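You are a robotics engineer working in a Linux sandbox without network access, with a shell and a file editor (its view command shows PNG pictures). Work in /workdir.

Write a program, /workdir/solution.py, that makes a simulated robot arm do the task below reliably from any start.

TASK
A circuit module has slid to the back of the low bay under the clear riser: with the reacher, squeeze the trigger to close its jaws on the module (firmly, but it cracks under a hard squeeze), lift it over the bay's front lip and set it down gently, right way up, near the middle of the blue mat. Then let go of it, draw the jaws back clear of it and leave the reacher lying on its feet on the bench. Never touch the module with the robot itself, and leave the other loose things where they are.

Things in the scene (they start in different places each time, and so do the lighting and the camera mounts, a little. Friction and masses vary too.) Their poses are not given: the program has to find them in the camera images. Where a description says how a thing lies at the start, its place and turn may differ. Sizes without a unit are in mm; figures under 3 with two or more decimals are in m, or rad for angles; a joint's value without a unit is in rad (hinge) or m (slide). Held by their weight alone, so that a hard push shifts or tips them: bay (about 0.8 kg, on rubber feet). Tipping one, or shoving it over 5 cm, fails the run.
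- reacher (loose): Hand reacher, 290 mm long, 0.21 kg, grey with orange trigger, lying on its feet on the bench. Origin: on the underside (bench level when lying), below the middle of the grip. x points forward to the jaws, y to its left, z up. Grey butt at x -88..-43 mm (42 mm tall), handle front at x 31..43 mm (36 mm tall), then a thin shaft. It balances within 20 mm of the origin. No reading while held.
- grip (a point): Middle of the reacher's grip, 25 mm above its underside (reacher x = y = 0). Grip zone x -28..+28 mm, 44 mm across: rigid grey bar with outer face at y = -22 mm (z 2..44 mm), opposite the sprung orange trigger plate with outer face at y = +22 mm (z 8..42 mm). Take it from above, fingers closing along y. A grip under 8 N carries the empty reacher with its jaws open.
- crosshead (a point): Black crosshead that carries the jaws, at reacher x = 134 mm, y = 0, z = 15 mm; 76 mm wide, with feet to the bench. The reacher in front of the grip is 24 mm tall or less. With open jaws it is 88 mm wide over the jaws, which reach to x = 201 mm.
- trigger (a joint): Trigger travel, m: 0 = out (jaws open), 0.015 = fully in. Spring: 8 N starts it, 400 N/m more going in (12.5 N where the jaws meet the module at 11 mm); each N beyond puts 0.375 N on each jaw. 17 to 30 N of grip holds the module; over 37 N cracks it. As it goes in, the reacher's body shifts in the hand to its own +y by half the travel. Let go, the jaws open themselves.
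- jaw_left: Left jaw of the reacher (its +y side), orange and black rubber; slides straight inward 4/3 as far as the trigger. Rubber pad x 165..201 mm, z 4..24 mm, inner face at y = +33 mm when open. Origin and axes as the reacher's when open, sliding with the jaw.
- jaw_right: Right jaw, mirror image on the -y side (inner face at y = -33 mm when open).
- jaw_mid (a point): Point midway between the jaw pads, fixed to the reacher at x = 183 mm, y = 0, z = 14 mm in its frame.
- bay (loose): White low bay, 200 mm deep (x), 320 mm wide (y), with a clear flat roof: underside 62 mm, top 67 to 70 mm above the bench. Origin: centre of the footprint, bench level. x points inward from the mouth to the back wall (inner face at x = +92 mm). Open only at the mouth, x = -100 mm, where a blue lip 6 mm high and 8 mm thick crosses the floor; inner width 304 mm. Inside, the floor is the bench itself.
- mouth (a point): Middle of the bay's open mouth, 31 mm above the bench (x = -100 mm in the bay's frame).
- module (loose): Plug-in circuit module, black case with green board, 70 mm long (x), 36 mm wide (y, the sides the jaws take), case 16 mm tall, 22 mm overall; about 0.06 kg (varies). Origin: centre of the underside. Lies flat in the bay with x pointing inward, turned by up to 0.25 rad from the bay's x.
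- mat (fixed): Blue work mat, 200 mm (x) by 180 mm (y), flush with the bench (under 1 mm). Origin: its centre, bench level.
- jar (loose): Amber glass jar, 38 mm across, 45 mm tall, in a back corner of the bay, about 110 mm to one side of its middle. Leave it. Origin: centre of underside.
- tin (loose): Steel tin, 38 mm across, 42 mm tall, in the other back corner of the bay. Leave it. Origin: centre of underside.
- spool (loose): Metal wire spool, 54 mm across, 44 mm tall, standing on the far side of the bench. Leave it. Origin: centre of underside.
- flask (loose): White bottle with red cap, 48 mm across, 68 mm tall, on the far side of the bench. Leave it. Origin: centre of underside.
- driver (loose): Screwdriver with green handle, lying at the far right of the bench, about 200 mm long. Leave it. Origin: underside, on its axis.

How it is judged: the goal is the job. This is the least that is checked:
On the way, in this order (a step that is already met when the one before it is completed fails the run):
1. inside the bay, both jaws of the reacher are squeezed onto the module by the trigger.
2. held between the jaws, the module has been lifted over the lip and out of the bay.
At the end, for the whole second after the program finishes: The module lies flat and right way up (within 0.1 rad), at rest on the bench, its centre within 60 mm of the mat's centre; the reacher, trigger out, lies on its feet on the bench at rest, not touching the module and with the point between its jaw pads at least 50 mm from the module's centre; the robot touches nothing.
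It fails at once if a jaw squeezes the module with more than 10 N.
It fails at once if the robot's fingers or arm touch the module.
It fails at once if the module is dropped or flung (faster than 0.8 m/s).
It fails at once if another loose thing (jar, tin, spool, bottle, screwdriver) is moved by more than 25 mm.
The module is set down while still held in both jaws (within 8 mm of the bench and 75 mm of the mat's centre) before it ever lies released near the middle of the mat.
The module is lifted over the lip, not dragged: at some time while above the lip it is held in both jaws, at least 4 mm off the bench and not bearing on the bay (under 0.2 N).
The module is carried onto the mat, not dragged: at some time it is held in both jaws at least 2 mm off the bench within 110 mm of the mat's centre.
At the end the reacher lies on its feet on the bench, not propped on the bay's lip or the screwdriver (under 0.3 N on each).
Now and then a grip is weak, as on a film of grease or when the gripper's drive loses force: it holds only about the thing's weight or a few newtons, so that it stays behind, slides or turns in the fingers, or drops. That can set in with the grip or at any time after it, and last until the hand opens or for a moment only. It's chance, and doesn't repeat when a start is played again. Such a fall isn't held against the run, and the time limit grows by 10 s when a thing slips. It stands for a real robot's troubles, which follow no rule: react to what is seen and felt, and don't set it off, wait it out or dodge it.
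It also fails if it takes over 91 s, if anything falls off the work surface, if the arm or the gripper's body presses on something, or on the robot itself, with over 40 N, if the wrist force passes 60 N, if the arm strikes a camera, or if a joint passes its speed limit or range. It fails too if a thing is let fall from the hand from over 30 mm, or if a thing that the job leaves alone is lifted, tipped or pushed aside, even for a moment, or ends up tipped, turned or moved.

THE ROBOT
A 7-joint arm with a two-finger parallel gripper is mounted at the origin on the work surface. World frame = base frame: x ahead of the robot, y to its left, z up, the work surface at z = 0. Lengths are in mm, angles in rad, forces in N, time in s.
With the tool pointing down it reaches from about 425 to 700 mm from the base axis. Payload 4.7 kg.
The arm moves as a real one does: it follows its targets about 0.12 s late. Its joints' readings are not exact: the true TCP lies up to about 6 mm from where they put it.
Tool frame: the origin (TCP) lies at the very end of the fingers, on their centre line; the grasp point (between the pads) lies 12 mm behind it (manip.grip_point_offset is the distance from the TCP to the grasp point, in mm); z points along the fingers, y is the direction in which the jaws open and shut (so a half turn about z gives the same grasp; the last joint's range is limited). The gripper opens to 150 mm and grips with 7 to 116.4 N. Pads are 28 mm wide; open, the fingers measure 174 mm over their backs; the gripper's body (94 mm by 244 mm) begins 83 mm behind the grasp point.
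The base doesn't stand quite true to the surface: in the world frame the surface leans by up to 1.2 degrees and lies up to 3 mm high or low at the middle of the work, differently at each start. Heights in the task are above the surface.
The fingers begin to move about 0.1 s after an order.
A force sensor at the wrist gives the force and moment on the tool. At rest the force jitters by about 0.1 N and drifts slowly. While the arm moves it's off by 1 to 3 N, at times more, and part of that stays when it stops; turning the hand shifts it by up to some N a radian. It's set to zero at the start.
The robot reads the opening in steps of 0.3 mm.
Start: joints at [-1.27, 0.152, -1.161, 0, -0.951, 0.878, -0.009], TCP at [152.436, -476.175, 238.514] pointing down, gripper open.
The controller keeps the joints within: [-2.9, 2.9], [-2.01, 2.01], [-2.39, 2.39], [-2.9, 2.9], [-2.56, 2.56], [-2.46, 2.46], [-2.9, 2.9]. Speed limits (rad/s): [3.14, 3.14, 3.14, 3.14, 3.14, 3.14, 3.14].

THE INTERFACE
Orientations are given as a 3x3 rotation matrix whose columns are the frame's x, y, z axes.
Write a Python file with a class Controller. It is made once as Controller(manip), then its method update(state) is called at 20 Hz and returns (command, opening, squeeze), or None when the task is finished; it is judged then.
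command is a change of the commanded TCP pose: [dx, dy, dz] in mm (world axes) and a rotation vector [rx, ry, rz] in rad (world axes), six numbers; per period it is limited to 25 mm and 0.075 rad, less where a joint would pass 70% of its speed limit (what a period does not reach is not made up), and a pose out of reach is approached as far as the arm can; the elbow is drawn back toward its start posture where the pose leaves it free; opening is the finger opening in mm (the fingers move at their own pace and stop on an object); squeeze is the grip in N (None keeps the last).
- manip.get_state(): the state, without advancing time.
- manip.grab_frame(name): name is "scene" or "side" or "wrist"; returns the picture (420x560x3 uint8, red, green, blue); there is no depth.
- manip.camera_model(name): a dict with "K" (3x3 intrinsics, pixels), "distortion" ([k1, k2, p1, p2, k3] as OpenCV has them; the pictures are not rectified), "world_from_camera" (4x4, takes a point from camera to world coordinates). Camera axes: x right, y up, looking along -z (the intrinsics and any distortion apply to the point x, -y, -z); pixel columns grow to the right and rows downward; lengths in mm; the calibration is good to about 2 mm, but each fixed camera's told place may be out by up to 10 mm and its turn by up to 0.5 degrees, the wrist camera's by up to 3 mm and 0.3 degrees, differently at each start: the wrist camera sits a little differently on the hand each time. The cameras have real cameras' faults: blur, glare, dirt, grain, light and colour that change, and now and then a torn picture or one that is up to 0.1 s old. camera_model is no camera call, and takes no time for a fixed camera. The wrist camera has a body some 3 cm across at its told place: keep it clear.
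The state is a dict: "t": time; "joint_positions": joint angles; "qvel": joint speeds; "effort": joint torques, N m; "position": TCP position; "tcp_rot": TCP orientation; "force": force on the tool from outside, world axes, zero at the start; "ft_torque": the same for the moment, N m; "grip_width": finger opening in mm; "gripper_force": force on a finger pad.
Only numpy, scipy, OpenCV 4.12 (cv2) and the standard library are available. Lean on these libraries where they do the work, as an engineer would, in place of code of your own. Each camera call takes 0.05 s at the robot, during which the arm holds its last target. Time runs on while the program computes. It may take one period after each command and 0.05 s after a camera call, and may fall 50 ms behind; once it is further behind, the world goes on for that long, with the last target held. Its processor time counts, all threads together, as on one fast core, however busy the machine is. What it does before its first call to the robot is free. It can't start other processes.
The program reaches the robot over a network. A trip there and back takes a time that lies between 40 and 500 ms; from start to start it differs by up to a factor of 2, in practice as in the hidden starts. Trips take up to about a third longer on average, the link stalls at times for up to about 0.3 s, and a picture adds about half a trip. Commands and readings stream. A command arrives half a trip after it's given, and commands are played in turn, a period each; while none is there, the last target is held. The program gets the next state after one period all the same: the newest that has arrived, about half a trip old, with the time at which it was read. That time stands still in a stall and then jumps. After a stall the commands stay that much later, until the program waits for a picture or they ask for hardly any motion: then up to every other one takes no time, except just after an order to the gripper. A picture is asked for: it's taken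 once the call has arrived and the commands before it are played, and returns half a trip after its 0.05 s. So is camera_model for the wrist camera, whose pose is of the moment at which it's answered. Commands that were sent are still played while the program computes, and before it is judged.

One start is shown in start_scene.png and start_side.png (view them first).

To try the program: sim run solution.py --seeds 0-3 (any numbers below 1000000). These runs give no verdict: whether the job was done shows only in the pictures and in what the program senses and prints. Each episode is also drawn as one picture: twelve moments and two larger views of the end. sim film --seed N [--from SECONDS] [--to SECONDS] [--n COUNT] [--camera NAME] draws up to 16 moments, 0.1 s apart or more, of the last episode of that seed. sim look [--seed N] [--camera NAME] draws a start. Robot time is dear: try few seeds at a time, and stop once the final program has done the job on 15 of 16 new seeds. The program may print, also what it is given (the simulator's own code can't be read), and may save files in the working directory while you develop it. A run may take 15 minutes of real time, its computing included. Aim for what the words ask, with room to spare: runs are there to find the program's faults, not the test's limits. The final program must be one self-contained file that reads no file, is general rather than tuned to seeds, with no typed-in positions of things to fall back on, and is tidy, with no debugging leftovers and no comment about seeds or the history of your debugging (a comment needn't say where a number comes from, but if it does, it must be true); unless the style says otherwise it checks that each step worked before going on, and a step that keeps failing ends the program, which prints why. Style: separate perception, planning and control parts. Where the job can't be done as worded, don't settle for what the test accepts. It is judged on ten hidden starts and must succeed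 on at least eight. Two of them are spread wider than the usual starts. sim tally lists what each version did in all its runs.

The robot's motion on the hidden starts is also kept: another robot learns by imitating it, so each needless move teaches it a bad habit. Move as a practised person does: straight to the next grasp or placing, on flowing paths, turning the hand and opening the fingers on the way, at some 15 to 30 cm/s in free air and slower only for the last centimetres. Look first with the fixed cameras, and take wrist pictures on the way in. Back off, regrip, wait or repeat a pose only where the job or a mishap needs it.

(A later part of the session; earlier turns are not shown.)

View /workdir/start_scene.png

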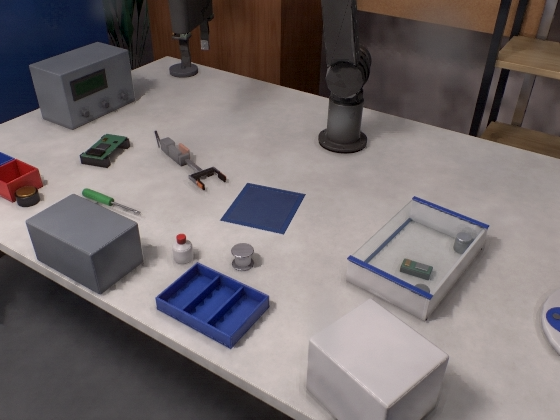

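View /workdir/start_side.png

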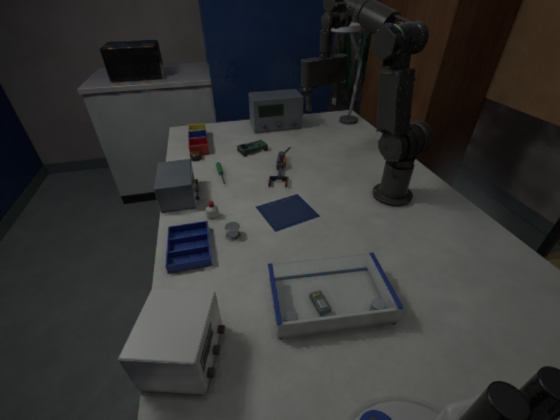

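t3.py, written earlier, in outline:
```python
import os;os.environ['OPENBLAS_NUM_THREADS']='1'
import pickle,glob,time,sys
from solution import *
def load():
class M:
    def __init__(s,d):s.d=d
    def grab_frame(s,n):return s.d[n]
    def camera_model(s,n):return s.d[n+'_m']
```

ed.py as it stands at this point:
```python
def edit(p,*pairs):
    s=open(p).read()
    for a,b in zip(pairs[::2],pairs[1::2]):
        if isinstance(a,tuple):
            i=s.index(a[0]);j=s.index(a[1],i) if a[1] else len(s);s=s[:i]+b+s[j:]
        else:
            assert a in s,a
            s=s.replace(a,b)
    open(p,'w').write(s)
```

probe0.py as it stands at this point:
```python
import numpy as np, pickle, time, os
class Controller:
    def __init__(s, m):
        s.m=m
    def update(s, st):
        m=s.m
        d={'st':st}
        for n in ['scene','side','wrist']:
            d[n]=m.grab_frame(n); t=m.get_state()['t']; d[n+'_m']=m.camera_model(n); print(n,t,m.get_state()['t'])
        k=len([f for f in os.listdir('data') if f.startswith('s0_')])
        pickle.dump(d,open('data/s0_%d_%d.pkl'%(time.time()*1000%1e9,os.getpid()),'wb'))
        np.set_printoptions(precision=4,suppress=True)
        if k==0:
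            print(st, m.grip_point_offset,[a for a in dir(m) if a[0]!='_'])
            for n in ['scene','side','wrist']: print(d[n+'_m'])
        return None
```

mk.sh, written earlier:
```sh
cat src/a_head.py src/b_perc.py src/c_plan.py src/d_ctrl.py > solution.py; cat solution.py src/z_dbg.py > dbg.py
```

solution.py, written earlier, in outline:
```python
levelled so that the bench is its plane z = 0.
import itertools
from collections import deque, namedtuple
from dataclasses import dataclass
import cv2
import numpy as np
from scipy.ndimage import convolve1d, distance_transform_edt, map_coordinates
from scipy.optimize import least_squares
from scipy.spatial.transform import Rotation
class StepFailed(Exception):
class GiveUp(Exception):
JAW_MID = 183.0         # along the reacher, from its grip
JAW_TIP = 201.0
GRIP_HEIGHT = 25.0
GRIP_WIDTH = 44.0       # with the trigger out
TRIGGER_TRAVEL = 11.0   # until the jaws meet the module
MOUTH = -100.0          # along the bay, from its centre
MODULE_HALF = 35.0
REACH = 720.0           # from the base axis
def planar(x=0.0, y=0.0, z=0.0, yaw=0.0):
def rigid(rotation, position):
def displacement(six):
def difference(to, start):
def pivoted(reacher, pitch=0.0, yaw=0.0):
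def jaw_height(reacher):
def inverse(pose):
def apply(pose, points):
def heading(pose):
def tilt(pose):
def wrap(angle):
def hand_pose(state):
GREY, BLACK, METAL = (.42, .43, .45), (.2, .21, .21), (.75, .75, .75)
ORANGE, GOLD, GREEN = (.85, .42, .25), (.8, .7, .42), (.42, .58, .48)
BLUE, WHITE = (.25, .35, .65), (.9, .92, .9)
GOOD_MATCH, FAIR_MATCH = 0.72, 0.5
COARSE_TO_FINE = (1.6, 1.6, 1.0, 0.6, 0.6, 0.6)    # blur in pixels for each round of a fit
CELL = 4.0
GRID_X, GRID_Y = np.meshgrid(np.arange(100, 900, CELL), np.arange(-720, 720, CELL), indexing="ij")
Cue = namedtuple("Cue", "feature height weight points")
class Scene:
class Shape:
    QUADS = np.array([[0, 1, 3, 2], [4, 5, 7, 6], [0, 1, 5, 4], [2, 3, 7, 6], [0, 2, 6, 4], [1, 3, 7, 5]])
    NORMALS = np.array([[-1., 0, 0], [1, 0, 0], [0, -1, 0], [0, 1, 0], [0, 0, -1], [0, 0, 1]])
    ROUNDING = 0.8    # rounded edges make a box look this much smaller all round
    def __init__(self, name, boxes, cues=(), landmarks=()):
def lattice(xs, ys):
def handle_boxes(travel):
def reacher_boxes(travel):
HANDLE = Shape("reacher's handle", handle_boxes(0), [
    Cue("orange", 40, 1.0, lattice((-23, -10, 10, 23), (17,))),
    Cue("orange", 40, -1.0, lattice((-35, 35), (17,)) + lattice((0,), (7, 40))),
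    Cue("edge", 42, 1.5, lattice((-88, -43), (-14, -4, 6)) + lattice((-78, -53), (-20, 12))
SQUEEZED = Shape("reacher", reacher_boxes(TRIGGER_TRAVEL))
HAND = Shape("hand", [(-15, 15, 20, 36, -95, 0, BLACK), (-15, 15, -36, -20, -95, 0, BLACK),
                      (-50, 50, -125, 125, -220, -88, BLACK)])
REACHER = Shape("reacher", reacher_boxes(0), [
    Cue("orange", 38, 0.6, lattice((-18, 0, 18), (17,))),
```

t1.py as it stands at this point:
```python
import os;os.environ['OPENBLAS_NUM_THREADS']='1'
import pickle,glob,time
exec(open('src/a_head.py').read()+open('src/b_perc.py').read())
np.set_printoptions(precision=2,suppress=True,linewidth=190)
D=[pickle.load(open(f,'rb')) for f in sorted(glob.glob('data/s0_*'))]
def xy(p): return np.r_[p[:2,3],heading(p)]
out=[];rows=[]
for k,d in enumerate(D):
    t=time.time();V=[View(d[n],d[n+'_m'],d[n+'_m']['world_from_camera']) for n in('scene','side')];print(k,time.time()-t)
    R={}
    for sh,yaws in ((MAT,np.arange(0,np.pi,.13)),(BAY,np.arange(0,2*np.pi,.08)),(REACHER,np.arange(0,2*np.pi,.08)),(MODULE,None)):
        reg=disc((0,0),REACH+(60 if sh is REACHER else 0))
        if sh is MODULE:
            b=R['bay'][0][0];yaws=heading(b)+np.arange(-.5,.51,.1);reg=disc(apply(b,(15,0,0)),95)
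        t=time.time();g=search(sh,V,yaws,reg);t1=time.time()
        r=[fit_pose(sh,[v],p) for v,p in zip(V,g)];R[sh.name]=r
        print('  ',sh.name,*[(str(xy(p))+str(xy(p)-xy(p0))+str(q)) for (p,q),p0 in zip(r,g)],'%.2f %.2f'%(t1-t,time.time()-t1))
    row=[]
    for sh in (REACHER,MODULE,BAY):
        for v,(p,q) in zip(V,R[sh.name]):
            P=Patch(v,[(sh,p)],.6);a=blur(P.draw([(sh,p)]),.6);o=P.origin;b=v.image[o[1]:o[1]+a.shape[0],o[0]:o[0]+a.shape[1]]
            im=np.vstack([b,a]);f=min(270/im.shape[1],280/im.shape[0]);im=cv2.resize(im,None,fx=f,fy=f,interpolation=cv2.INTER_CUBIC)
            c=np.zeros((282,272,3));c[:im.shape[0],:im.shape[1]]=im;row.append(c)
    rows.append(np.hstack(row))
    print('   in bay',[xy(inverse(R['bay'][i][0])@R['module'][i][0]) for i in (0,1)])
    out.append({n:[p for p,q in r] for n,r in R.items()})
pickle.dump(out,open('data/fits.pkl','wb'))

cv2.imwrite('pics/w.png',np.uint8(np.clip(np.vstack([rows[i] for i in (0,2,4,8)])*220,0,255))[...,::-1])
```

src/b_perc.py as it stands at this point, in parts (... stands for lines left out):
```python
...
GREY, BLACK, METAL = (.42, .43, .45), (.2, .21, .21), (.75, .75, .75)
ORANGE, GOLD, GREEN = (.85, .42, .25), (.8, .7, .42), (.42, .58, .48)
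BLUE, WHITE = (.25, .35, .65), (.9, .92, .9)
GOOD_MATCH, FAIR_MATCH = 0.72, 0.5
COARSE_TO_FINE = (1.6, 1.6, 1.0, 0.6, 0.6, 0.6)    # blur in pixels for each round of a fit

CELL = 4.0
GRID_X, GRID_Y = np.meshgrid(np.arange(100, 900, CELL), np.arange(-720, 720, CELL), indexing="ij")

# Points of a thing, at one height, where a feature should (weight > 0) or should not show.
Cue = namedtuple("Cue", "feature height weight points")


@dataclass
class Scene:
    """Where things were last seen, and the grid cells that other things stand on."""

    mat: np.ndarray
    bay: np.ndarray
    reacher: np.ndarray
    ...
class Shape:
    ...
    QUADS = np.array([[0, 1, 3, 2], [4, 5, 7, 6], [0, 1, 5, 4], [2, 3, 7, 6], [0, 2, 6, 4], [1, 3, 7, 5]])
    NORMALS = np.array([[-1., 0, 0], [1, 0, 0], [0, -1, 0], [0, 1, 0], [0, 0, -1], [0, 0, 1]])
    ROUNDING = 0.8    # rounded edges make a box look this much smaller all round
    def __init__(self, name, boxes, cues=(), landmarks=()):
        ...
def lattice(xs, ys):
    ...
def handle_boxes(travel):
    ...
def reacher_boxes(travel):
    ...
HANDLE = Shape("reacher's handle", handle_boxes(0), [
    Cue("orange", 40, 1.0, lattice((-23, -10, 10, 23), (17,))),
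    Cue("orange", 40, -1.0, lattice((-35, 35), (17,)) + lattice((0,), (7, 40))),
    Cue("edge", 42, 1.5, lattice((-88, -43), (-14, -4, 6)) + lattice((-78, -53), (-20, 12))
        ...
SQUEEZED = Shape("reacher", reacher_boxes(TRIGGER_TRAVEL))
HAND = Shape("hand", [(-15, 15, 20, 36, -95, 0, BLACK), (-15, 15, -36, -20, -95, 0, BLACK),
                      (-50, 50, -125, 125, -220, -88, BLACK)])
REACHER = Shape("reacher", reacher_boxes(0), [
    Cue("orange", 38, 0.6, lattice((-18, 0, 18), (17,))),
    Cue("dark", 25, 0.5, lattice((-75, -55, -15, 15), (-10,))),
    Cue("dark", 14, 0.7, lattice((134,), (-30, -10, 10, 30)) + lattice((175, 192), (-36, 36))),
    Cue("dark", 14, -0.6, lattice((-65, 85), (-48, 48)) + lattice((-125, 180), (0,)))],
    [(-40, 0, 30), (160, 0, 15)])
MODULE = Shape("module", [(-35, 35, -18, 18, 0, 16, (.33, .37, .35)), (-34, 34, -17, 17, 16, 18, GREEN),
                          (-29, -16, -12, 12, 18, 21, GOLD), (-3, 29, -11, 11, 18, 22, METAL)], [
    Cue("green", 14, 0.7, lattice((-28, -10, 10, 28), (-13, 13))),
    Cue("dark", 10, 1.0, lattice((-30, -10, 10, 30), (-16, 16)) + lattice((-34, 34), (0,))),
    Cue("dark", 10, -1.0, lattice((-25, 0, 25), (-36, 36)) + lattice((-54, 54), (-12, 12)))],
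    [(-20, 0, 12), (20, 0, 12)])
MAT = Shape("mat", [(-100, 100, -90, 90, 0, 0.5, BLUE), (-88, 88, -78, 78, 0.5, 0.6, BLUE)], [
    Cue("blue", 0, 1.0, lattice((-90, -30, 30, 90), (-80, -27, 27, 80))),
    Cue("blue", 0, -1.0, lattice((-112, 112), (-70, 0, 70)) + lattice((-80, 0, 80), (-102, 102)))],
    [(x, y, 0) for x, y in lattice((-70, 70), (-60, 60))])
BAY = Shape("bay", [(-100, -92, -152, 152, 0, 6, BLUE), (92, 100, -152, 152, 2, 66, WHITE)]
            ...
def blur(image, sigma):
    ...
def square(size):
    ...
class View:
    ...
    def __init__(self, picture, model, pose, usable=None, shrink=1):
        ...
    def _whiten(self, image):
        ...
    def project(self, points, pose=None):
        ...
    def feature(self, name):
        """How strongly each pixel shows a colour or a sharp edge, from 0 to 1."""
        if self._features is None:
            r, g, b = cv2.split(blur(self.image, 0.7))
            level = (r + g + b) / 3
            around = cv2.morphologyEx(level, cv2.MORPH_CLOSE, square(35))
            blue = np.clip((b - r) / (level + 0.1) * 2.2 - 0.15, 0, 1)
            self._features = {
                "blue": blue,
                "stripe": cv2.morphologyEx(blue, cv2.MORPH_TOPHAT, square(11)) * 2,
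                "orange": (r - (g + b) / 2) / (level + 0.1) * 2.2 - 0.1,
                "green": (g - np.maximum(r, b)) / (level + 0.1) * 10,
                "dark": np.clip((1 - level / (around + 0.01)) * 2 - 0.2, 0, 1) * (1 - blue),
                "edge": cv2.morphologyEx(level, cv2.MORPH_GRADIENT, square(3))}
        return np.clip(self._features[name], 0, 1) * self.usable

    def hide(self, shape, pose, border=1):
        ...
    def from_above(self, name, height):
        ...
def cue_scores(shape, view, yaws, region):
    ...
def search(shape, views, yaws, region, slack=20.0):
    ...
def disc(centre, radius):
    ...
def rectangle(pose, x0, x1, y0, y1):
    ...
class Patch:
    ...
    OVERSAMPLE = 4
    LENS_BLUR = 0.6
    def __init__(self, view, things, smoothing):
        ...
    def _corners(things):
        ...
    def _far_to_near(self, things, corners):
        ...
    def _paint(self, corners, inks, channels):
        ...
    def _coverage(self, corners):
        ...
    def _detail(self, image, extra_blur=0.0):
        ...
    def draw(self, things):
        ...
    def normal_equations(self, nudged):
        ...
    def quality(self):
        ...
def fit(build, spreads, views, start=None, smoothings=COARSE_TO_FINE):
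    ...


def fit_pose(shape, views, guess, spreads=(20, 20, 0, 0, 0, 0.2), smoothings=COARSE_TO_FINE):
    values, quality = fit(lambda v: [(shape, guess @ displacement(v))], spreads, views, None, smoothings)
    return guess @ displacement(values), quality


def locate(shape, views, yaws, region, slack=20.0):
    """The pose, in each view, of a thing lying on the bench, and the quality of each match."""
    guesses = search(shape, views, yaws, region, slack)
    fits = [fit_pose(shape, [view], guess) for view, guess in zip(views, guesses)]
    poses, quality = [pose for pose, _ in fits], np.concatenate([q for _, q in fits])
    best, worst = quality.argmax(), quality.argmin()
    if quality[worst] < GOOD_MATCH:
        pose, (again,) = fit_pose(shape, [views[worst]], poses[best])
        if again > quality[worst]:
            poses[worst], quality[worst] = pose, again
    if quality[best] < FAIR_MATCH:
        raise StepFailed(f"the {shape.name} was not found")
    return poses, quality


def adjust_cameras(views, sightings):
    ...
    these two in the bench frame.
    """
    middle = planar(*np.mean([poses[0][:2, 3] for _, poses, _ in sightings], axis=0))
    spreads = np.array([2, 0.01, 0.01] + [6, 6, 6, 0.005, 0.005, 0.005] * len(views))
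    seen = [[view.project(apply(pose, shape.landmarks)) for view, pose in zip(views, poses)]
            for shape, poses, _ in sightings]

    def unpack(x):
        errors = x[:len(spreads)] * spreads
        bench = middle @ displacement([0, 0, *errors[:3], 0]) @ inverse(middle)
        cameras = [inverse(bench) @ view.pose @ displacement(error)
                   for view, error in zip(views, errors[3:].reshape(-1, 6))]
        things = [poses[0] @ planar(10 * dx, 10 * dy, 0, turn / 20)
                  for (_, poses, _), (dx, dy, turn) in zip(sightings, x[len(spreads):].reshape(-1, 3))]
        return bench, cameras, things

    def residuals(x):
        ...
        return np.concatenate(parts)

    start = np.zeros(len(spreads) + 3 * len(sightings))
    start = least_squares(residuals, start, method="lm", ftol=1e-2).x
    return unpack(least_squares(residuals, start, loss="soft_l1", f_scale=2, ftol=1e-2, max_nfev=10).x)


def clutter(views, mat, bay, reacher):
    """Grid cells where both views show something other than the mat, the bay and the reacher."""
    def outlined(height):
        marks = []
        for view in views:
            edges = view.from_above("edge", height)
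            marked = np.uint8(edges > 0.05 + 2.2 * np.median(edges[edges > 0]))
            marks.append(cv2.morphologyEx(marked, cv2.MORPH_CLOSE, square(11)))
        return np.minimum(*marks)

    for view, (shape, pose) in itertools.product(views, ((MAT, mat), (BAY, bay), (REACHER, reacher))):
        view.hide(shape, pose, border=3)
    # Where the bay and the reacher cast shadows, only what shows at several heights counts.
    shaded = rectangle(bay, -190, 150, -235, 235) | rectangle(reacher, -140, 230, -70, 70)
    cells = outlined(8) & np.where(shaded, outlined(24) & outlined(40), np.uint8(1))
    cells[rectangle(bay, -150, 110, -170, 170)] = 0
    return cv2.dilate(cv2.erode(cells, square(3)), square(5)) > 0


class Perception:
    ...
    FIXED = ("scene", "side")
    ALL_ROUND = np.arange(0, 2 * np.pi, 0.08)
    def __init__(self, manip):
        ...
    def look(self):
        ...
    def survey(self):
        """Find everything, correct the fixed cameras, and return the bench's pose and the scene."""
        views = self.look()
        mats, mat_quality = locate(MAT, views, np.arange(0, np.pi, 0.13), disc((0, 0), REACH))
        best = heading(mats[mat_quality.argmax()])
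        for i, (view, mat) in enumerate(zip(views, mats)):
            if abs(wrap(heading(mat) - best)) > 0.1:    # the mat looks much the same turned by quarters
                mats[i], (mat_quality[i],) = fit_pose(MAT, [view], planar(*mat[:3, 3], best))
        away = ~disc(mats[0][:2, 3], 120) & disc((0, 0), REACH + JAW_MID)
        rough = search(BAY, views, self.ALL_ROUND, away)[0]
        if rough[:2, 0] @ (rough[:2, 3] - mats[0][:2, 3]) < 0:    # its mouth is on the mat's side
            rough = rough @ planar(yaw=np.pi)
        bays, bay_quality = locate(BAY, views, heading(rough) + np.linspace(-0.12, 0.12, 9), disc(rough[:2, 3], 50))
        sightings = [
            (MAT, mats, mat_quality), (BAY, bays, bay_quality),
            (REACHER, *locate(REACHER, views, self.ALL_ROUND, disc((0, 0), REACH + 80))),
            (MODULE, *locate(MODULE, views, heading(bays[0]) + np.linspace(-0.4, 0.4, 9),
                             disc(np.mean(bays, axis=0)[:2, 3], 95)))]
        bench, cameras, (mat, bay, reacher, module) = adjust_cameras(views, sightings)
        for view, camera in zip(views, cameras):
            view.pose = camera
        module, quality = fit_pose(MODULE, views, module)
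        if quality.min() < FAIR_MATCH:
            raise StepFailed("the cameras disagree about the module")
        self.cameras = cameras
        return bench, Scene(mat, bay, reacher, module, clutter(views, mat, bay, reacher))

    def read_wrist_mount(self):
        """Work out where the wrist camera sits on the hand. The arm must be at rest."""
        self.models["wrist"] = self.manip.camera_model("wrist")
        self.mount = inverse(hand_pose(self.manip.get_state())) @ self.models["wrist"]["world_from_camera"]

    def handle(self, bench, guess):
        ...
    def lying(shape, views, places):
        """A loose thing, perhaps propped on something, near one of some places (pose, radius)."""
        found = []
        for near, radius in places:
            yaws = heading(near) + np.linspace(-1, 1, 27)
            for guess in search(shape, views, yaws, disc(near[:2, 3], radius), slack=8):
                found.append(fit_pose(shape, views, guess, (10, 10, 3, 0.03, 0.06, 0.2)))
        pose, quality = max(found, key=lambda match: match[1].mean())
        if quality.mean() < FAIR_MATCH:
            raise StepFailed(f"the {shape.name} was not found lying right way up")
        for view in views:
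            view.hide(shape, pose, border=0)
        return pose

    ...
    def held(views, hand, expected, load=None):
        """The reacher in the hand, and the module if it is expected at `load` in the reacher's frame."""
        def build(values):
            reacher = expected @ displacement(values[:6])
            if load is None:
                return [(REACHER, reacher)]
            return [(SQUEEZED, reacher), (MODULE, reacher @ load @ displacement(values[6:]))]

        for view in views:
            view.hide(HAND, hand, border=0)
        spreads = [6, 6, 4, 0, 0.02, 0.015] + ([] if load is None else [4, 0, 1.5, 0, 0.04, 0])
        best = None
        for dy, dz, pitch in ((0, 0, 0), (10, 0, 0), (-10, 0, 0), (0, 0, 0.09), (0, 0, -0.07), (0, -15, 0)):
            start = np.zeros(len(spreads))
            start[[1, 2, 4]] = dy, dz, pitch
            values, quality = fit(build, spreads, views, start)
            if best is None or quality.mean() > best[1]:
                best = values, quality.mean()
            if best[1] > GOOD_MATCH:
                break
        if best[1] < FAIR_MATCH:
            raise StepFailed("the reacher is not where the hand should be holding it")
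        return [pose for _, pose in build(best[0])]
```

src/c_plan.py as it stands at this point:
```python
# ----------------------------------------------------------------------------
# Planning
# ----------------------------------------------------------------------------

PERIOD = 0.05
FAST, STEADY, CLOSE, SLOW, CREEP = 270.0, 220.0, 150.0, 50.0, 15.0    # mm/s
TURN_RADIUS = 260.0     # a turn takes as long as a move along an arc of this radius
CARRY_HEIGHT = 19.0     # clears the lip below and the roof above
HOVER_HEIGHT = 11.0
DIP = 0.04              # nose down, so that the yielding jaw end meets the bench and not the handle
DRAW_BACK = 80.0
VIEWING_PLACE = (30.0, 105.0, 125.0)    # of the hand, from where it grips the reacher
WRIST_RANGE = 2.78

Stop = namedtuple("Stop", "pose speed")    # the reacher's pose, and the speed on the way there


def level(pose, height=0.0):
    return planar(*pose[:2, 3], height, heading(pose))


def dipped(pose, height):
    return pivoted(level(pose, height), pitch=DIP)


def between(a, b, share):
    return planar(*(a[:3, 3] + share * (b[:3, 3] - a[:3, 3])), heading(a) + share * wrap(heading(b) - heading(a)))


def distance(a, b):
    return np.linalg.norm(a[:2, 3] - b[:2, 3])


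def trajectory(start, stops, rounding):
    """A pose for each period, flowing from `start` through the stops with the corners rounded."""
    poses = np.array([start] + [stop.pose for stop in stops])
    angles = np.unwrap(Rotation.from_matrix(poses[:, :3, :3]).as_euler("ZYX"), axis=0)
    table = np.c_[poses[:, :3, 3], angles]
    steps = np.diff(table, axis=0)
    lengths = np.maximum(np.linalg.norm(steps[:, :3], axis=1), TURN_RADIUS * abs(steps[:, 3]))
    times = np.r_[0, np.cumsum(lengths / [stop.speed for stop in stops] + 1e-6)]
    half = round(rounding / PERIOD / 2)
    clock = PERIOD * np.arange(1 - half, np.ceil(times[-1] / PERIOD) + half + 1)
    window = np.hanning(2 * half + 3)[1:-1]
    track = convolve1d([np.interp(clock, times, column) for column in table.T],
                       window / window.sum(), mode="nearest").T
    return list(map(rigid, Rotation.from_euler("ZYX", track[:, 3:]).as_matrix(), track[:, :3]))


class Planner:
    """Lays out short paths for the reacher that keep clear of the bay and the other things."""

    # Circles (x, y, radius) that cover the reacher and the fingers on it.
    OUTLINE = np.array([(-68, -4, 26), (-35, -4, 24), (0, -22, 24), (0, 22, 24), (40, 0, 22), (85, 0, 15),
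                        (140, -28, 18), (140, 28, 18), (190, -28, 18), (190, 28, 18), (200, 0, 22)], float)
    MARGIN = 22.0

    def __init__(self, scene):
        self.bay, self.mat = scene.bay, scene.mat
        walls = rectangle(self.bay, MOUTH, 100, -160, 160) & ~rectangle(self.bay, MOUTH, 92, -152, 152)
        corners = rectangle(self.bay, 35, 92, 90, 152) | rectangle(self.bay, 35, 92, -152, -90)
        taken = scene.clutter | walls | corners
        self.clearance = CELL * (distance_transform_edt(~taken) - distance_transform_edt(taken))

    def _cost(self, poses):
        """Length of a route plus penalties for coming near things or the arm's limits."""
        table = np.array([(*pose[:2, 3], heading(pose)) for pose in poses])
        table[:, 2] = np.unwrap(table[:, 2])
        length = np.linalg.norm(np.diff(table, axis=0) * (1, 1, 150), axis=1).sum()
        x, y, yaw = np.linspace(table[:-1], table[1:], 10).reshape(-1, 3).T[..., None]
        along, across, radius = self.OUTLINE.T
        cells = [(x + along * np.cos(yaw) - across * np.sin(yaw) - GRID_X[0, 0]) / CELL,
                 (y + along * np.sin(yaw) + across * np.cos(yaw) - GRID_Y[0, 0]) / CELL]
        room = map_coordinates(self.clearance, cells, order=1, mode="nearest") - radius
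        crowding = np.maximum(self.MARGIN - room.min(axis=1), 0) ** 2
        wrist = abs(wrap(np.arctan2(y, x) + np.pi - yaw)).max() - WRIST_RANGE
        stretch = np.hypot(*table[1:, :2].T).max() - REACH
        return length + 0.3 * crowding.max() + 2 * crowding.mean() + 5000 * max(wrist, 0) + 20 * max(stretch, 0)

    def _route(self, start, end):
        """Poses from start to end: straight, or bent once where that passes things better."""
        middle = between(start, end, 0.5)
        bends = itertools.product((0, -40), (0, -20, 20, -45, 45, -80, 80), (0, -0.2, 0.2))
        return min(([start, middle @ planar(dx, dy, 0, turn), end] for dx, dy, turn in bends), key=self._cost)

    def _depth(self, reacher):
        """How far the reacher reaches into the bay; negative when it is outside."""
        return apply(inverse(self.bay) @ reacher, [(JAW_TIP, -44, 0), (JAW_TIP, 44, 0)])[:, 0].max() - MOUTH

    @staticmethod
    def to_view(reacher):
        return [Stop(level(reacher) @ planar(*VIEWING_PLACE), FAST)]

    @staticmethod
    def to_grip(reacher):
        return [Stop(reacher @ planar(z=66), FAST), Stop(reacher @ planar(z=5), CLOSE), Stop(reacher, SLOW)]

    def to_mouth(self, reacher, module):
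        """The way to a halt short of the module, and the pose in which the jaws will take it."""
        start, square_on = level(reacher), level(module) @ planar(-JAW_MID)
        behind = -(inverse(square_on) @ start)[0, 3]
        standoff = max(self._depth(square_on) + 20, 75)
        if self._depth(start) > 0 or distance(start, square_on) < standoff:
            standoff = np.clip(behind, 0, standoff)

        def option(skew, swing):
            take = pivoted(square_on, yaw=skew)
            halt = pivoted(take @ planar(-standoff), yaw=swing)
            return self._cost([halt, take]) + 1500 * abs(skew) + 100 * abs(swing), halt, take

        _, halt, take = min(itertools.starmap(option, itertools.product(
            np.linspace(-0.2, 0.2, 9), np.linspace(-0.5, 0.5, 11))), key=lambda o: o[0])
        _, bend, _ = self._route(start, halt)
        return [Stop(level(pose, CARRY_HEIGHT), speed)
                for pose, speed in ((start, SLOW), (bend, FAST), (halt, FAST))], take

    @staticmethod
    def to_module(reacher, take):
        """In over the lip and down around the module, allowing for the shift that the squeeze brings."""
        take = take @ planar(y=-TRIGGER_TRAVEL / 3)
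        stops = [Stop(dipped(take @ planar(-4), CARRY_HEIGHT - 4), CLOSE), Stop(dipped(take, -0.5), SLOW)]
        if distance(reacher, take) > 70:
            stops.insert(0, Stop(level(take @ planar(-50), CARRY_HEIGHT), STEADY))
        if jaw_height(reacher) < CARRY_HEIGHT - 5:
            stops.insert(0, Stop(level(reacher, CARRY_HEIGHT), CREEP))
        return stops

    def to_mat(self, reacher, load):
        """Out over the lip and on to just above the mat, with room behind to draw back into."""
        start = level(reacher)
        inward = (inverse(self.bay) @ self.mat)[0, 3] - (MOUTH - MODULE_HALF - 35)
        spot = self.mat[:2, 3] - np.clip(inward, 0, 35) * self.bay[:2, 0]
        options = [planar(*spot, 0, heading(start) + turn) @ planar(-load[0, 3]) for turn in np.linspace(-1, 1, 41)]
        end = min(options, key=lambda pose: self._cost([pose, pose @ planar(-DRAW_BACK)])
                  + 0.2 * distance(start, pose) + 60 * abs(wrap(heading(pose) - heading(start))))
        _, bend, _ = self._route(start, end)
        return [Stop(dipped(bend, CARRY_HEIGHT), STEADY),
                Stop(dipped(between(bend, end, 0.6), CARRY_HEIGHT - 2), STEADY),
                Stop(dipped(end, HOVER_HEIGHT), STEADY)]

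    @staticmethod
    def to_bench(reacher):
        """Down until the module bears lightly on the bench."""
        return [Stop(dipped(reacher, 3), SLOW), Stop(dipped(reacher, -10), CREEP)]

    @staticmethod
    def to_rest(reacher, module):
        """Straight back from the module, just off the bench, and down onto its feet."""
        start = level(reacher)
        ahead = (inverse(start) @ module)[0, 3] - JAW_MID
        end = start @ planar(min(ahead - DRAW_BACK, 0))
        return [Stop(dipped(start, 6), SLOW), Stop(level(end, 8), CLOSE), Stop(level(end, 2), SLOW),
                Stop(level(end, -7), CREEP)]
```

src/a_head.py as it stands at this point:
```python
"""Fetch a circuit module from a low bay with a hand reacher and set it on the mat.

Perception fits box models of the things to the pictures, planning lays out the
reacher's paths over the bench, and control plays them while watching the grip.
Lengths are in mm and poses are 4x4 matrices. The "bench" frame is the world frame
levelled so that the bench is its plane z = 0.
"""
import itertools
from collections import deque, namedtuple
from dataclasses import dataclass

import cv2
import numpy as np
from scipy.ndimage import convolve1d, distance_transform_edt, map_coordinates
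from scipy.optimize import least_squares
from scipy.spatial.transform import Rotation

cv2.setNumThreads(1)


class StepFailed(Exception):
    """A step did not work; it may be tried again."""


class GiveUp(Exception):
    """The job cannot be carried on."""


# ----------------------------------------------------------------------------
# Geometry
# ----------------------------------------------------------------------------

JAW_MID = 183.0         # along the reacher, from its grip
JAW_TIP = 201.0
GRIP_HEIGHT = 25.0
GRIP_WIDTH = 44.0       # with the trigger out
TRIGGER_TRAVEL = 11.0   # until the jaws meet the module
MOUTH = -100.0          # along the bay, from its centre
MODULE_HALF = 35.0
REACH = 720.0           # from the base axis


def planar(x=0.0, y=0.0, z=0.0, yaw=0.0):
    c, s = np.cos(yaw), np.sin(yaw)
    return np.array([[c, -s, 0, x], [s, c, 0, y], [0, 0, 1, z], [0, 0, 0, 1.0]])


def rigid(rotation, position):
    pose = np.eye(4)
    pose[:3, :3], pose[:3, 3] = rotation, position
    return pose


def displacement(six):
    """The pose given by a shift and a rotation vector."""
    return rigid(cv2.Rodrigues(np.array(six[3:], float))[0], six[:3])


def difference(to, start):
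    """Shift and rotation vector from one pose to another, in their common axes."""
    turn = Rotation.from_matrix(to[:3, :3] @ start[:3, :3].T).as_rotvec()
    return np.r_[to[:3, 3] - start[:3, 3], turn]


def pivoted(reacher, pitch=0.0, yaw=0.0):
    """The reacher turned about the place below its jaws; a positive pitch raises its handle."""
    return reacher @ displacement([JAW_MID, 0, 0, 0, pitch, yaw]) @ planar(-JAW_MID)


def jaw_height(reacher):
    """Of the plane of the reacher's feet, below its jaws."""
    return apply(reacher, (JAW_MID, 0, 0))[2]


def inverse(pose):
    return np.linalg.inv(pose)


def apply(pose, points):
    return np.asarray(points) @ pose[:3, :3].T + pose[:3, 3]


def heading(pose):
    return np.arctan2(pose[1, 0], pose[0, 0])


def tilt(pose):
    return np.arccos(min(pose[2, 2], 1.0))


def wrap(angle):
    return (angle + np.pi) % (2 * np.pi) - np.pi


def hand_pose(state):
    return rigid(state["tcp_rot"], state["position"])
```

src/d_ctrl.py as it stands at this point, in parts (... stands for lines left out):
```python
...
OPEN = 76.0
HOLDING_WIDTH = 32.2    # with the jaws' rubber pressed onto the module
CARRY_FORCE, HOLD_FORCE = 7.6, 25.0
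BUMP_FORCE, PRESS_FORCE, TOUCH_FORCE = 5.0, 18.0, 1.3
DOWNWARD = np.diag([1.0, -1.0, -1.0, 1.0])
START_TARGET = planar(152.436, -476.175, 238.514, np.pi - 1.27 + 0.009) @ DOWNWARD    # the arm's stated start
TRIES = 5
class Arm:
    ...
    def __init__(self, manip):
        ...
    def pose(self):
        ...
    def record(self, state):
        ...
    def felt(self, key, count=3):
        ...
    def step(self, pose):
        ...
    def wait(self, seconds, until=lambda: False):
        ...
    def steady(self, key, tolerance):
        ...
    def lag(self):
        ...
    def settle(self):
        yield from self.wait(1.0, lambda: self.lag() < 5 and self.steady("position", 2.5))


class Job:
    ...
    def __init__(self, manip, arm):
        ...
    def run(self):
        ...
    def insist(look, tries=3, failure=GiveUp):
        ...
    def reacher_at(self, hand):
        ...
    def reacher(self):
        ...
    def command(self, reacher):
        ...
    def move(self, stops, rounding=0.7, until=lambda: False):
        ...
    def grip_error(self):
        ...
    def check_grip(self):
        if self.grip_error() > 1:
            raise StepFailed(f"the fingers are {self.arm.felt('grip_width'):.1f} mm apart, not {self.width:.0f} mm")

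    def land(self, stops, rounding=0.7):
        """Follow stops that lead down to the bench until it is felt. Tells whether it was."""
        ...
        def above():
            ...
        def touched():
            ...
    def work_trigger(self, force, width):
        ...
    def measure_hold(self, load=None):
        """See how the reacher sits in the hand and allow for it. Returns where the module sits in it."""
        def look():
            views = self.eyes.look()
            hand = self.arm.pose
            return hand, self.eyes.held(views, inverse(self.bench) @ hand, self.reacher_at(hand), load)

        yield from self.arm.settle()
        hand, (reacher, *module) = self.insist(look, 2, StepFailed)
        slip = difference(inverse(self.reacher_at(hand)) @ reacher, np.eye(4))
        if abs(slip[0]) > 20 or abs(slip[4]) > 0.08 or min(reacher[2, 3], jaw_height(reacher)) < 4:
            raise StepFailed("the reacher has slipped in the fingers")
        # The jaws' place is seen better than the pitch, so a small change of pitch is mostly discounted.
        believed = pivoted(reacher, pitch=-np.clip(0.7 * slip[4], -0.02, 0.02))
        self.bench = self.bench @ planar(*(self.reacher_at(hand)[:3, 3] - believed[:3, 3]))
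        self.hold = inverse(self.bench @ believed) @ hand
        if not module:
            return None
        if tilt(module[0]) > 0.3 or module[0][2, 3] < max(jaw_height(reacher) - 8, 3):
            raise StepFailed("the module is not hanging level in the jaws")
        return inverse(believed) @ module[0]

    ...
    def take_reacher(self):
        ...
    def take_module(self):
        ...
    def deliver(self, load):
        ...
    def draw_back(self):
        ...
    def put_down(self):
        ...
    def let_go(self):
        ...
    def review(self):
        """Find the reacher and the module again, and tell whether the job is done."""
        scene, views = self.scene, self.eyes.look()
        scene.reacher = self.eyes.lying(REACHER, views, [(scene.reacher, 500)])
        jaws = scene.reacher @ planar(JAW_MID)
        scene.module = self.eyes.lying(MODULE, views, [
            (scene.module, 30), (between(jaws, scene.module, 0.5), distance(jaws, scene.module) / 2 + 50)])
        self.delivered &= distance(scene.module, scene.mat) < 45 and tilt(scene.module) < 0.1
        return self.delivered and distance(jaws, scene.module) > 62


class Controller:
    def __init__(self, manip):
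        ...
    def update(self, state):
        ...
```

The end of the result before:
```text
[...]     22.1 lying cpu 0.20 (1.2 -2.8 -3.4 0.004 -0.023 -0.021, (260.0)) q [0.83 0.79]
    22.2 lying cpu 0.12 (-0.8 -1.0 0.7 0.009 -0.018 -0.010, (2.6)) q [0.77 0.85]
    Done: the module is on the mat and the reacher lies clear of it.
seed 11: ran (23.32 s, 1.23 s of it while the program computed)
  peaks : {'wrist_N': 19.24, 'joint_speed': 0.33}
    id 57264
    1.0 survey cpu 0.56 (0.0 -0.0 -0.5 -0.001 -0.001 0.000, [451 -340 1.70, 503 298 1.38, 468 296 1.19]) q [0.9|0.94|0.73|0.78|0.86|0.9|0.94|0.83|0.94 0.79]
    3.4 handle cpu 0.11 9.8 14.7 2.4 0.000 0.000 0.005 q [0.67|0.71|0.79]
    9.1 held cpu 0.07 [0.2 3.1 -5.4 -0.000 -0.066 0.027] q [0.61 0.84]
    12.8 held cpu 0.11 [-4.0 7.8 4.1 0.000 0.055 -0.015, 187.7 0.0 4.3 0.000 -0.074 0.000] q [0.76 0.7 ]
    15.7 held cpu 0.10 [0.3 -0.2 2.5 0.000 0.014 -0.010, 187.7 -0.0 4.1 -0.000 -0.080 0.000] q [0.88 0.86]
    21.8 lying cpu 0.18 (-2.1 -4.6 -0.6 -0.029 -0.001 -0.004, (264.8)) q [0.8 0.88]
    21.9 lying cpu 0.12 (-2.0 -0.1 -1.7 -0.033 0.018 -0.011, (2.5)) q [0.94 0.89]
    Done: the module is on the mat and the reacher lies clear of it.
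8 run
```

```bash
cd /workdir; cat > st.py <<'E'
import pickle,sys,glob,os,itertools
from solution import *
for f in sorted(glob.glob('data/r_*'),key=os.path.getmtime)[-int(sys.argv[1]):]:
    L=pickle.load(open(f,'rb'))['log'];o=[]
    for ph,g in itertools.groupby(L,lambda l:'/'.join(l['ph'].split('/')[:2])):
        g=list(g);F=np.array([l['force'] for l in g])
        if not ph:continue
        s='%s %.1fs z%.0f'%(''.join(x.split('_')[-1][:3] for x in ph.split('/')),len(g)/20,F[:,2].max())
        if len(g)>8 and ph.split('/')[1] in('move','land'): s+=' h%.1f'%max(np.linalg.norm((np.median(F[i:i+7],0)-F[0])[:2]) for i in range(len(F)-6))
        if 'land' in ph: s+=' @%.1f'%jaw_height(g[-1]['re'])
        if 'hold' not in ph:o.append(s)
    print(f[7:-4],' | '.join(o))
E
python3 st.py 8
cat > t8.py <<'E'
import os;os.environ['OPENBLAS_NUM_THREADS']='1'
from multiprocessing import Pool
import t3
from solution import *
C=[]
for k,d in t3.load().items():
    e=Perception(t3.M(d));b,sc=e.survey();C.append((e.look(),sc))
def go(p):
    x,y0,y1,z0,z1,lz=p
    sh=Shape('b',[(-100,-92,-152,152,lz,6,BLUE),(92,100,-152,152,2,62,WHITE)]+[(-100,100,s*152,s*160,2,62,WHITE) for s in(-1,1)]+[(-x,x,s*y0,s*y1,z0,z1,BLUE) for s in (-1,1)])
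    return np.mean([[fit_pose(sh,[v],sc.bay,(9,9,9,.02,.02,.1),(1,.6,.6,.6))[1][0] for v in V] for V,sc in C],0)
b=[101,149,161,62,70,0];T=[b]
for i in range(6):
    for d in(-1.5,1.5):T.append([v+d*(j==i) for j,v in enumerate(b)])
for p,r in zip(T,Pool(4).map(go,T)):print(p,r.round(3))
E
python3 t8.py
```

```text
78624 reamov 2.0s z5 h1.4 | reaset 0.2s z4 | reamov 1.6s z4 h0.9 | reawai 0.6s z6 | modmov 2.4s z6 h1.0 | modlan 1.8s z2 h1.6 @1.1 | modtri 0.4s z2 | modmov 0.7s z3 h0.4 | delmov 1.6s z1 h1.2 | dellan 1.1s z3 h0.5 @-3.6 | deltri 0.6s z4 | baclan 1.9s z4 h0.8 @-1.8 | gowai 0.4s z16 | gomov 0.9s z5 h2.1 | goset 0.2s z4
85206 reamov 2.1s z5 h1.3 | reaset 0.2s z3 | reamov 1.6s z4 h1.1 | reawai 0.7s z4 | modmov 2.5s z6 h2.5 | modlan 1.9s z2 h2.0 @0.7 | modtri 0.4s z2 | modmov 0.7s z3 h0.8 | delmov 2.4s z2 h1.8 | dellan 1.1s z3 h0.6 @-3.6 | deltri 0.7s z8 | baclan 1.9s z10 h1.3 @0.3 | gowai 0.6s z19 | gomov 0.9s z5 h0.6 | goset 0.3s z4
55162 reamov 2.1s z5 h1.8 | reaset 0.2s z3 | reamov 1.7s z5 h1.5 | reawai 0.7s z3 | modmov 2.6s z6 h2.4 | modlan 2.6s z2 h2.6 @1.1 | modtri 0.4s z1 | modmov 0.7s z2 h0.4 | delmov 2.5s z2 h1.5 | dellan 1.2s z4 h1.9 @-3.4 | deltri 0.6s z4 | baclan 1.8s z4 h1.2 @-0.2 | gowai 0.5s z10 | gomov 0.9s z4 h1.1 | goset 0.3s z5
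96020 reamov 1.9s z4 h1.3 | reaset 0.1s z2 | reamov 1.6s z5 h1.0 | reawai 0.6s z6 | modmov 3.0s z5 h1.6 | modlan 1.8s z1 h2.5 @0.8 | modtri 0.4s z1 | modmov 0.7s z1 h0.4 | delmov 2.6s z1 h1.6 | dellan 1.1s z2 h1.4 @-3.6 | deltri 0.6s z3 | baclan 1.6s z3 h0.9 @2.6 | gowai 0.4s z11 | gomov 0.9s z5 h0.6 | goset 0.1s z4
11540 reamov 2.3s z1 h1.7 | reaset 0.3s z1 | reamov 1.6s z2 h1.9 | reawai 0.6s z6 | modmov 2.1s z2 h1.0 | modlan 2.0s z-1 h1.9 @1.6 | modtri 0.4s z-2 | modmov 0.7s z-1 h0.3 | delmov 2.3s z-1 h1.3 | dellan 1.1s z0 h0.7 @-3.4 | deltri 0.7s z1 | baclan 1.9s z0 h1.3 @-1.0 | gowai 0.5s z8 | gomov 0.9s z1 h0.4 | goset 0.4s z2
57264 reamov 1.7s z5 h2.1 | reaset 0.1s z4 | reamov 1.6s z5 h2.4 | reawai 0.7s z8 | modmov 2.4s z4 h1.4 | modlan 1.8s z3 h2.4 @0.7 | modtri 0.4s z1 | modmov 0.7s z2 h0.2 | delmov 1.9s z2 h1.0 | dellan 1.1s z3 h0.5 @-4.0 | deltri 0.7s z5 | baclan 1.9s z14 h1.4 @-1.5 | gowai 0.5s z20 | gomov 0.9s z6 h0.9 | goset 0.3s z5
86624 reamov 2.3s z5 h2.0 | reaset 0.2s z3 | reamov 1.6s z4 h1.2 | reawai 0.6s z4 | modmov 2.1s z5 h2.0 | modlan 2.1s z2 h1.2 @0.9 | modtri 0.4s z1 | modmov 0.7s z1 h0.4 | delmov 2.4s z2 h1.6 | dellan 1.1s z2 h0.9 @-2.5 | deltri 0.7s z3 | baclan 2.4s z3 h1.3 @-5.9 | gowai 0.4s z6 | gomov 0.9s z5 h0.8 | goset 0.2s z4
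85013 reamov 2.2s z5 h1.2 | reaset 0.1s z3 | reamov 1.7s z4 h1.9 | reawai 0.7s z8 | modmov 2.5s z5 h1.6 | modlan 1.9s z2 h2.5 @0.9 | modtri 0.5s z1 | modmov 0.7s z1 h0.2 | delmov 2.1s z1 h1.3 | dellan 1.1s z2 h0.4 @-3.8 | deltri 0.6s z4 | baclan 2.1s z3 h2.1 @-3.0 | gowai 0.3s z9 | gomov 0.9s z4 h0.7 | goset 0.2s z5
[101, 149, 161, 62, 70, 0] [0.799 0.865]
[99.5, 149.0, 161.0, 62.0, 70.0, 0.0] [0.79  0.864]
[102.5, 149.0, 161.0, 62.0, 70.0, 0.0] [0.796 0.862]
[101.0, 147.5, 161.0, 62.0, 70.0, 0.0] [0.793 0.861]
[101.0, 150.5, 161.0, 62.0, 70.0, 0.0] [0.798 0.858]
[101.0, 149.0, 159.5, 62.0, 70.0, 0.0] [0.794 0.855]
[101.0, 149.0, 162.5, 62.0, 70.0, 0.0] [0.795 0.867]
[101.0, 149.0, 161.0, 60.5, 70.0, 0.0] [0.788 0.864]
[101.0, 149.0, 161.0, 63.5, 70.0, 0.0] [0.802 0.864]
[101.0, 149.0, 161.0, 62.0, 68.5, 0.0] [0.794 0.863]
[101.0, 149.0, 161.0, 62.0, 71.5, 0.0] [0.789 0.863]
[101.0, 149.0, 161.0, 62.0, 70.0, -1.5] [0.802 0.866]
[101.0, 149.0, 161.0, 62.0, 70.0, 1.5] [0.794 0.86 ]
```

```bash
cd /workdir; python3 - <<'E'
from ed import edit
edit('src/b_perc.py',
'''Cue = namedtuple("Cue", "feature height weight points")
''','''Cue = namedtuple("Cue", "feature height weight points")
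# A thing's rough pose and, for each view, the pixels of its landmarks and the quality of the match.
Sighting = namedtuple("Sighting", "shape pose pixels quality")
''',
"around = cv2.morphologyEx(level, cv2","around = cv2.morphologyEx(np.minimum(level, 1), cv2",
('def locate(','    def unpack'),'''def likeness(shape, views, pose):
    """The mean score of a shape's cues at a pose."""
    total = 0.0
    for view, cue in itertools.product(views, shape.cues):
        pixels = view.project(apply(pose, [(x, y, cue.height) for x, y in cue.points]))
        total += cue.weight * map_coordinates(view.feature(cue.feature), pixels.T[::-1], order=1).mean()
    return total / len(views)


def best_match(shape, views, guesses, spreads):
    """Fit a shape to calibrated views from each guess, and return the best pose."""
    matches = [fit_pose(shape, views, guess, spreads) for guess in guesses]
    pose, quality = max(matches, key=lambda match: match[1].mean() + 0.3 * likeness(shape, views, match[0]))
    if quality.mean() < FAIR_MATCH:
        raise StepFailed(f"the {shape.name} was not found lying right way up")
    return pose


def sight(shape, views, guesses, *fit_options):
    """Fit a shape to each view on its own."""
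    poses, quality = zip(*(fit_pose(shape, [view], guess, *fit_options) for view, guess in zip(views, guesses)))
    quality = np.concatenate(quality)
    if quality.max() < FAIR_MATCH:
        raise StepFailed(f"the {shape.name} was not found")
    pixels = [view.project(apply(pose, shape.landmarks)) for view, pose in zip(views, poses)]
    return Sighting(shape, level(poses[quality.argmax()]), pixels, quality)


def adjust_cameras(views, told, sightings):
    """Correct the views' camera poses from the told ones, so that they agree about things on one plane.

    The views are left in the bench frame. Returns that frame's pose in the world and the things' poses in it.
    """
    middle = planar(*np.mean([sighting.pose[:2, 3] for sighting in sightings], axis=0))
    spreads = np.array([2, 0.01, 0.01] + [6, 6, 6, 0.005, 0.005, 0.005] * len(views))

''',
('        cameras = [inverse(bench) @ view.pose','def clutter'),'''        cameras = [inverse(bench) @ camera @ displacement(error)
                   for camera, error in zip(told, errors[3:].reshape(-1, 6))]
        things = [sighting.pose @ planar(10 * dx, 10 * dy, 0, turn / 20)
                  for sighting, (dx, dy, turn) in zip(sightings, x[len(spreads):].reshape(-1, 3))]
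        return bench, cameras, things

    def residuals(x):
        _, cameras, things = unpack(x)
        parts = [x[:len(spreads)]]
        for (shape, _, pixels, quality), thing in zip(sightings, things):
            points = apply(thing, shape.landmarks)
            parts += [(view.project(points, camera) - at).ravel() / (0.15 + 6 * (1 - q) ** 2)
                      for view, camera, at, q in zip(views, cameras, pixels, quality)]
        return np.concatenate(parts)

    x = least_squares(residuals, np.zeros(len(spreads) + 3 * len(sightings)), method="lm", ftol=1e-2).x
    bench, cameras, things = unpack(least_squares(residuals, x, loss="soft_l1", f_scale=2, ftol=1e-2, max_nfev=10).x)
    for view, camera in zip(views, cameras):
        view.pose = camera
    return bench, things


''',
('        mats, mat_quality = locate','    def read_wrist_mount'),'''        mats = search(MAT, views, np.arange(0, np.pi, 0.13), disc((0, 0), REACH))
        mat = max((sight(MAT, views, [planar(*pose[:3, 3], yaw) for pose in mats])    # it is nearly square
                   for yaw in heading(mats[0]) + np.array([0, np.pi / 2])), key=lambda seen: seen.quality.sum())
        bay = search(BAY, views, self.ALL_ROUND, disc((0, 0), REACH + JAW_MID) & ~disc(mat.pose[:2, 3], 120))[0]
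        if bay[:2, 0] @ (bay - mat.pose)[:2, 3] < 0:    # its mouth is on the mat's side
            bay = bay @ planar(yaw=np.pi)
        bays = search(BAY, views, heading(bay) + np.linspace(-0.12, 0.12, 9), disc(bay[:2, 3], 60))
        reachers = search(REACHER, views, self.ALL_ROUND, disc((0, 0), REACH + 100))
        _, (mat, bay, reacher) = adjust_cameras(
            views, self.cameras, [mat, sight(BAY, views, bays), sight(REACHER, views, reachers)])

        modules = search(MODULE, views, heading(bay) + np.linspace(-0.4, 0.4, 9), rectangle(bay, -60, 60, -85, 85), 8)
        module = best_match(MODULE, views, modules, (10, 10, 2, 0, 0, 0.2))
        sightings = [sight(shape, views, [pose] * len(views), spreads, COARSE_TO_FINE[2:]) for shape, pose, spreads in (
            (MAT, mat, (9, 9, 9, 0.02, 0.02, 0.1)), (BAY, bay, (9, 9, 9, 0.02, 0.02, 0.1)),
            (REACHER, reacher, (9, 9, 0, 0, 0, 0.1)), (MODULE, module, (9, 9, 0, 0, 0, 0.1)))]
        bench, (mat, bay, reacher, module) = adjust_cameras(views, self.cameras, sightings)
        for shape, pose in ((REACHER, reacher), (MODULE, module)):
            if min(Patch(view, [(shape, pose)], 1.0).quality() for view in views) < FAIR_MATCH:
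                raise StepFailed(f"the cameras disagree about the {shape.name}")
        self.cameras = [view.pose for view in views]
        return bench, Scene(mat, bay, reacher, module, clutter(views, mat, bay, reacher))

''',
('        found = []\n','        for view in views:\n            view.hide(shape, pose, border=0)'),'''        guesses = [guess for near, radius in places for guess in
                   search(shape, views, heading(near) + np.linspace(-1, 1, 27), disc(near[:2, 3], radius), 8)]
        pose = best_match(shape, views, [*guesses, level(places[0][0])], (10, 10, 3, 0.02, 0.04, 0.2))
''',
('        spreads = [6, 6, 4, 0, 0.02',None),'''
        def match(pitch_spread, dy=0.0, dz=0.0, pitch=0.0):
            spreads = [6, 6, 5, 0, pitch_spread, 0.012] + ([] if load is None else [4, 0, 1.5, 0, 0.03, 0])
            start = np.zeros(len(spreads))
            start[[1, 2, 4]] = dy, dz, pitch
            return fit(build, spreads, views, start)

        values, quality = match(0.003)
        if quality.mean() < GOOD_MATCH or abs(values[2] - JAW_MID * values[4]) > 8:    # it may have slipped
            starts = ((0, 0, 0), (10, 0, 0), (-10, 0, 0), (0, 0, 0.11), (0, 0, -0.08), (0, -17, 0))
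            values, quality = max((match(0.03, *start) for start in starts), key=lambda found: found[1].mean())
        if quality.mean() < FAIR_MATCH:
            raise StepFailed("the reacher is not where the hand should be holding it")
        return [pose for _, pose in build(values)]


''',"0.72, 0.5","0.67, 0.5")
edit('src/c_plan.py','''def level(pose, height=0.0):
    return planar(*pose[:2, 3], height, heading(pose))
''','''def resting(reacher):
    """A lying reacher's pose without the noise: on its feet, or on its butt with the jaws propped up."""
    raised = jaw_height(reacher)
    pitch = -raised / (JAW_MID - BUTT) if raised > 5 else 0.0
    return level(reacher) @ displacement([BUTT, 0, 0, 0, pitch, 0]) @ planar(-BUTT)
''',"level(end, -7)","level(end, -4)","level(end, 2)","level(end, 3)",
'''        return [Stop(dipped(bend, CARRY_HEIGHT), STEADY),''','''        rise = [Stop(dipped(start, CARRY_HEIGHT), CREEP)] if jaw_height(reacher) < CARRY_HEIGHT - 7 else []
        return [*rise, Stop(dipped(bend, CARRY_HEIGHT), STEADY),''',"< CARRY_HEIGHT - 5:","< CARRY_HEIGHT - 7:","CARRY_HEIGHT = 19.0","CARRY_HEIGHT = 20.0")
edit('src/a_head.py','def pivoted','''def level(pose, height=0.0):
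    return planar(*pose[:2, 3], height, heading(pose))


def pivoted''',"JAW_TIP = 201.0\n","JAW_TIP = 201.0\nBUTT = -88.0\n")
edit('src/d_ctrl.py',
'''self.steady("position", 2.5))
''','''self.steady("position", 2.5))
        if self.lag() > 8 and self.steady("position", 0.5):    # the robot drops what it could not reach
            self.target = self.pose
''',
'''not {self.width:.0f} mm")
''','''not {self.width:.0f} mm")
        if self.width is not None and max(state["gripper_force"] for state in self.arm.recent) < 0.6 * CARRY_FORCE:
            raise StepFailed("the grip has gone weak")
''',
"jaw_height(reacher)) < 4:","jaw_height(reacher)) < 2:","- 8, 3)","- 8, 2)",
"scene.reacher = self.eyes.lying(REACHER, views, [(scene.reacher, 500)])","scene.reacher = resting(self.eyes.lying(REACHER, views, [(scene.reacher, 600)]))",
"tilt(scene.module) < 0.1","tilt(scene.module) < 0.2","distance(jaws, scene.module) > 62","distance(jaws, scene.module) > 62 and jaw_height(scene.reacher) < 8")
E
sh mk.sh; python3 t3.py 0 12; cp data/r_* keep/; sim run probe0.py --seeds 100-123 | tail -1; python3 t3.py 12 36
```

View /workdir/pics/w.png

```text
24 run
Traceback (most recent call last):
  File "/workdir/t3.py", line 24, in <module>
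    print(k,'%.2f %.2f'%(t1-t,t2-t1),difference(b,np.eye(4))[3:5],m[:2,3],'%.2f skew %.2f swing %.2f'%(heading(m),heading(take)-heading(sc.module),s1[-1].yaw-heading(take)))
                                                                                                                                                   ^^^^^^^^^^
AttributeError: 'Stop' object has no attribute 'yaw'
Traceback (most recent call last):
  File "/workdir/t3.py", line 24, in <module>
    print(k,'%.2f %.2f'%(t1-t,t2-t1),difference(b,np.eye(4))[3:5],m[:2,3],'%.2f skew %.2f swing %.2f'%(heading(m),heading(take)-heading(sc.module),s1[-1].yaw-heading(take)))
                                                                                                                                                   ^^^^^^^^^^
AttributeError: 'Stop' object has no attribute 'yaw'
```

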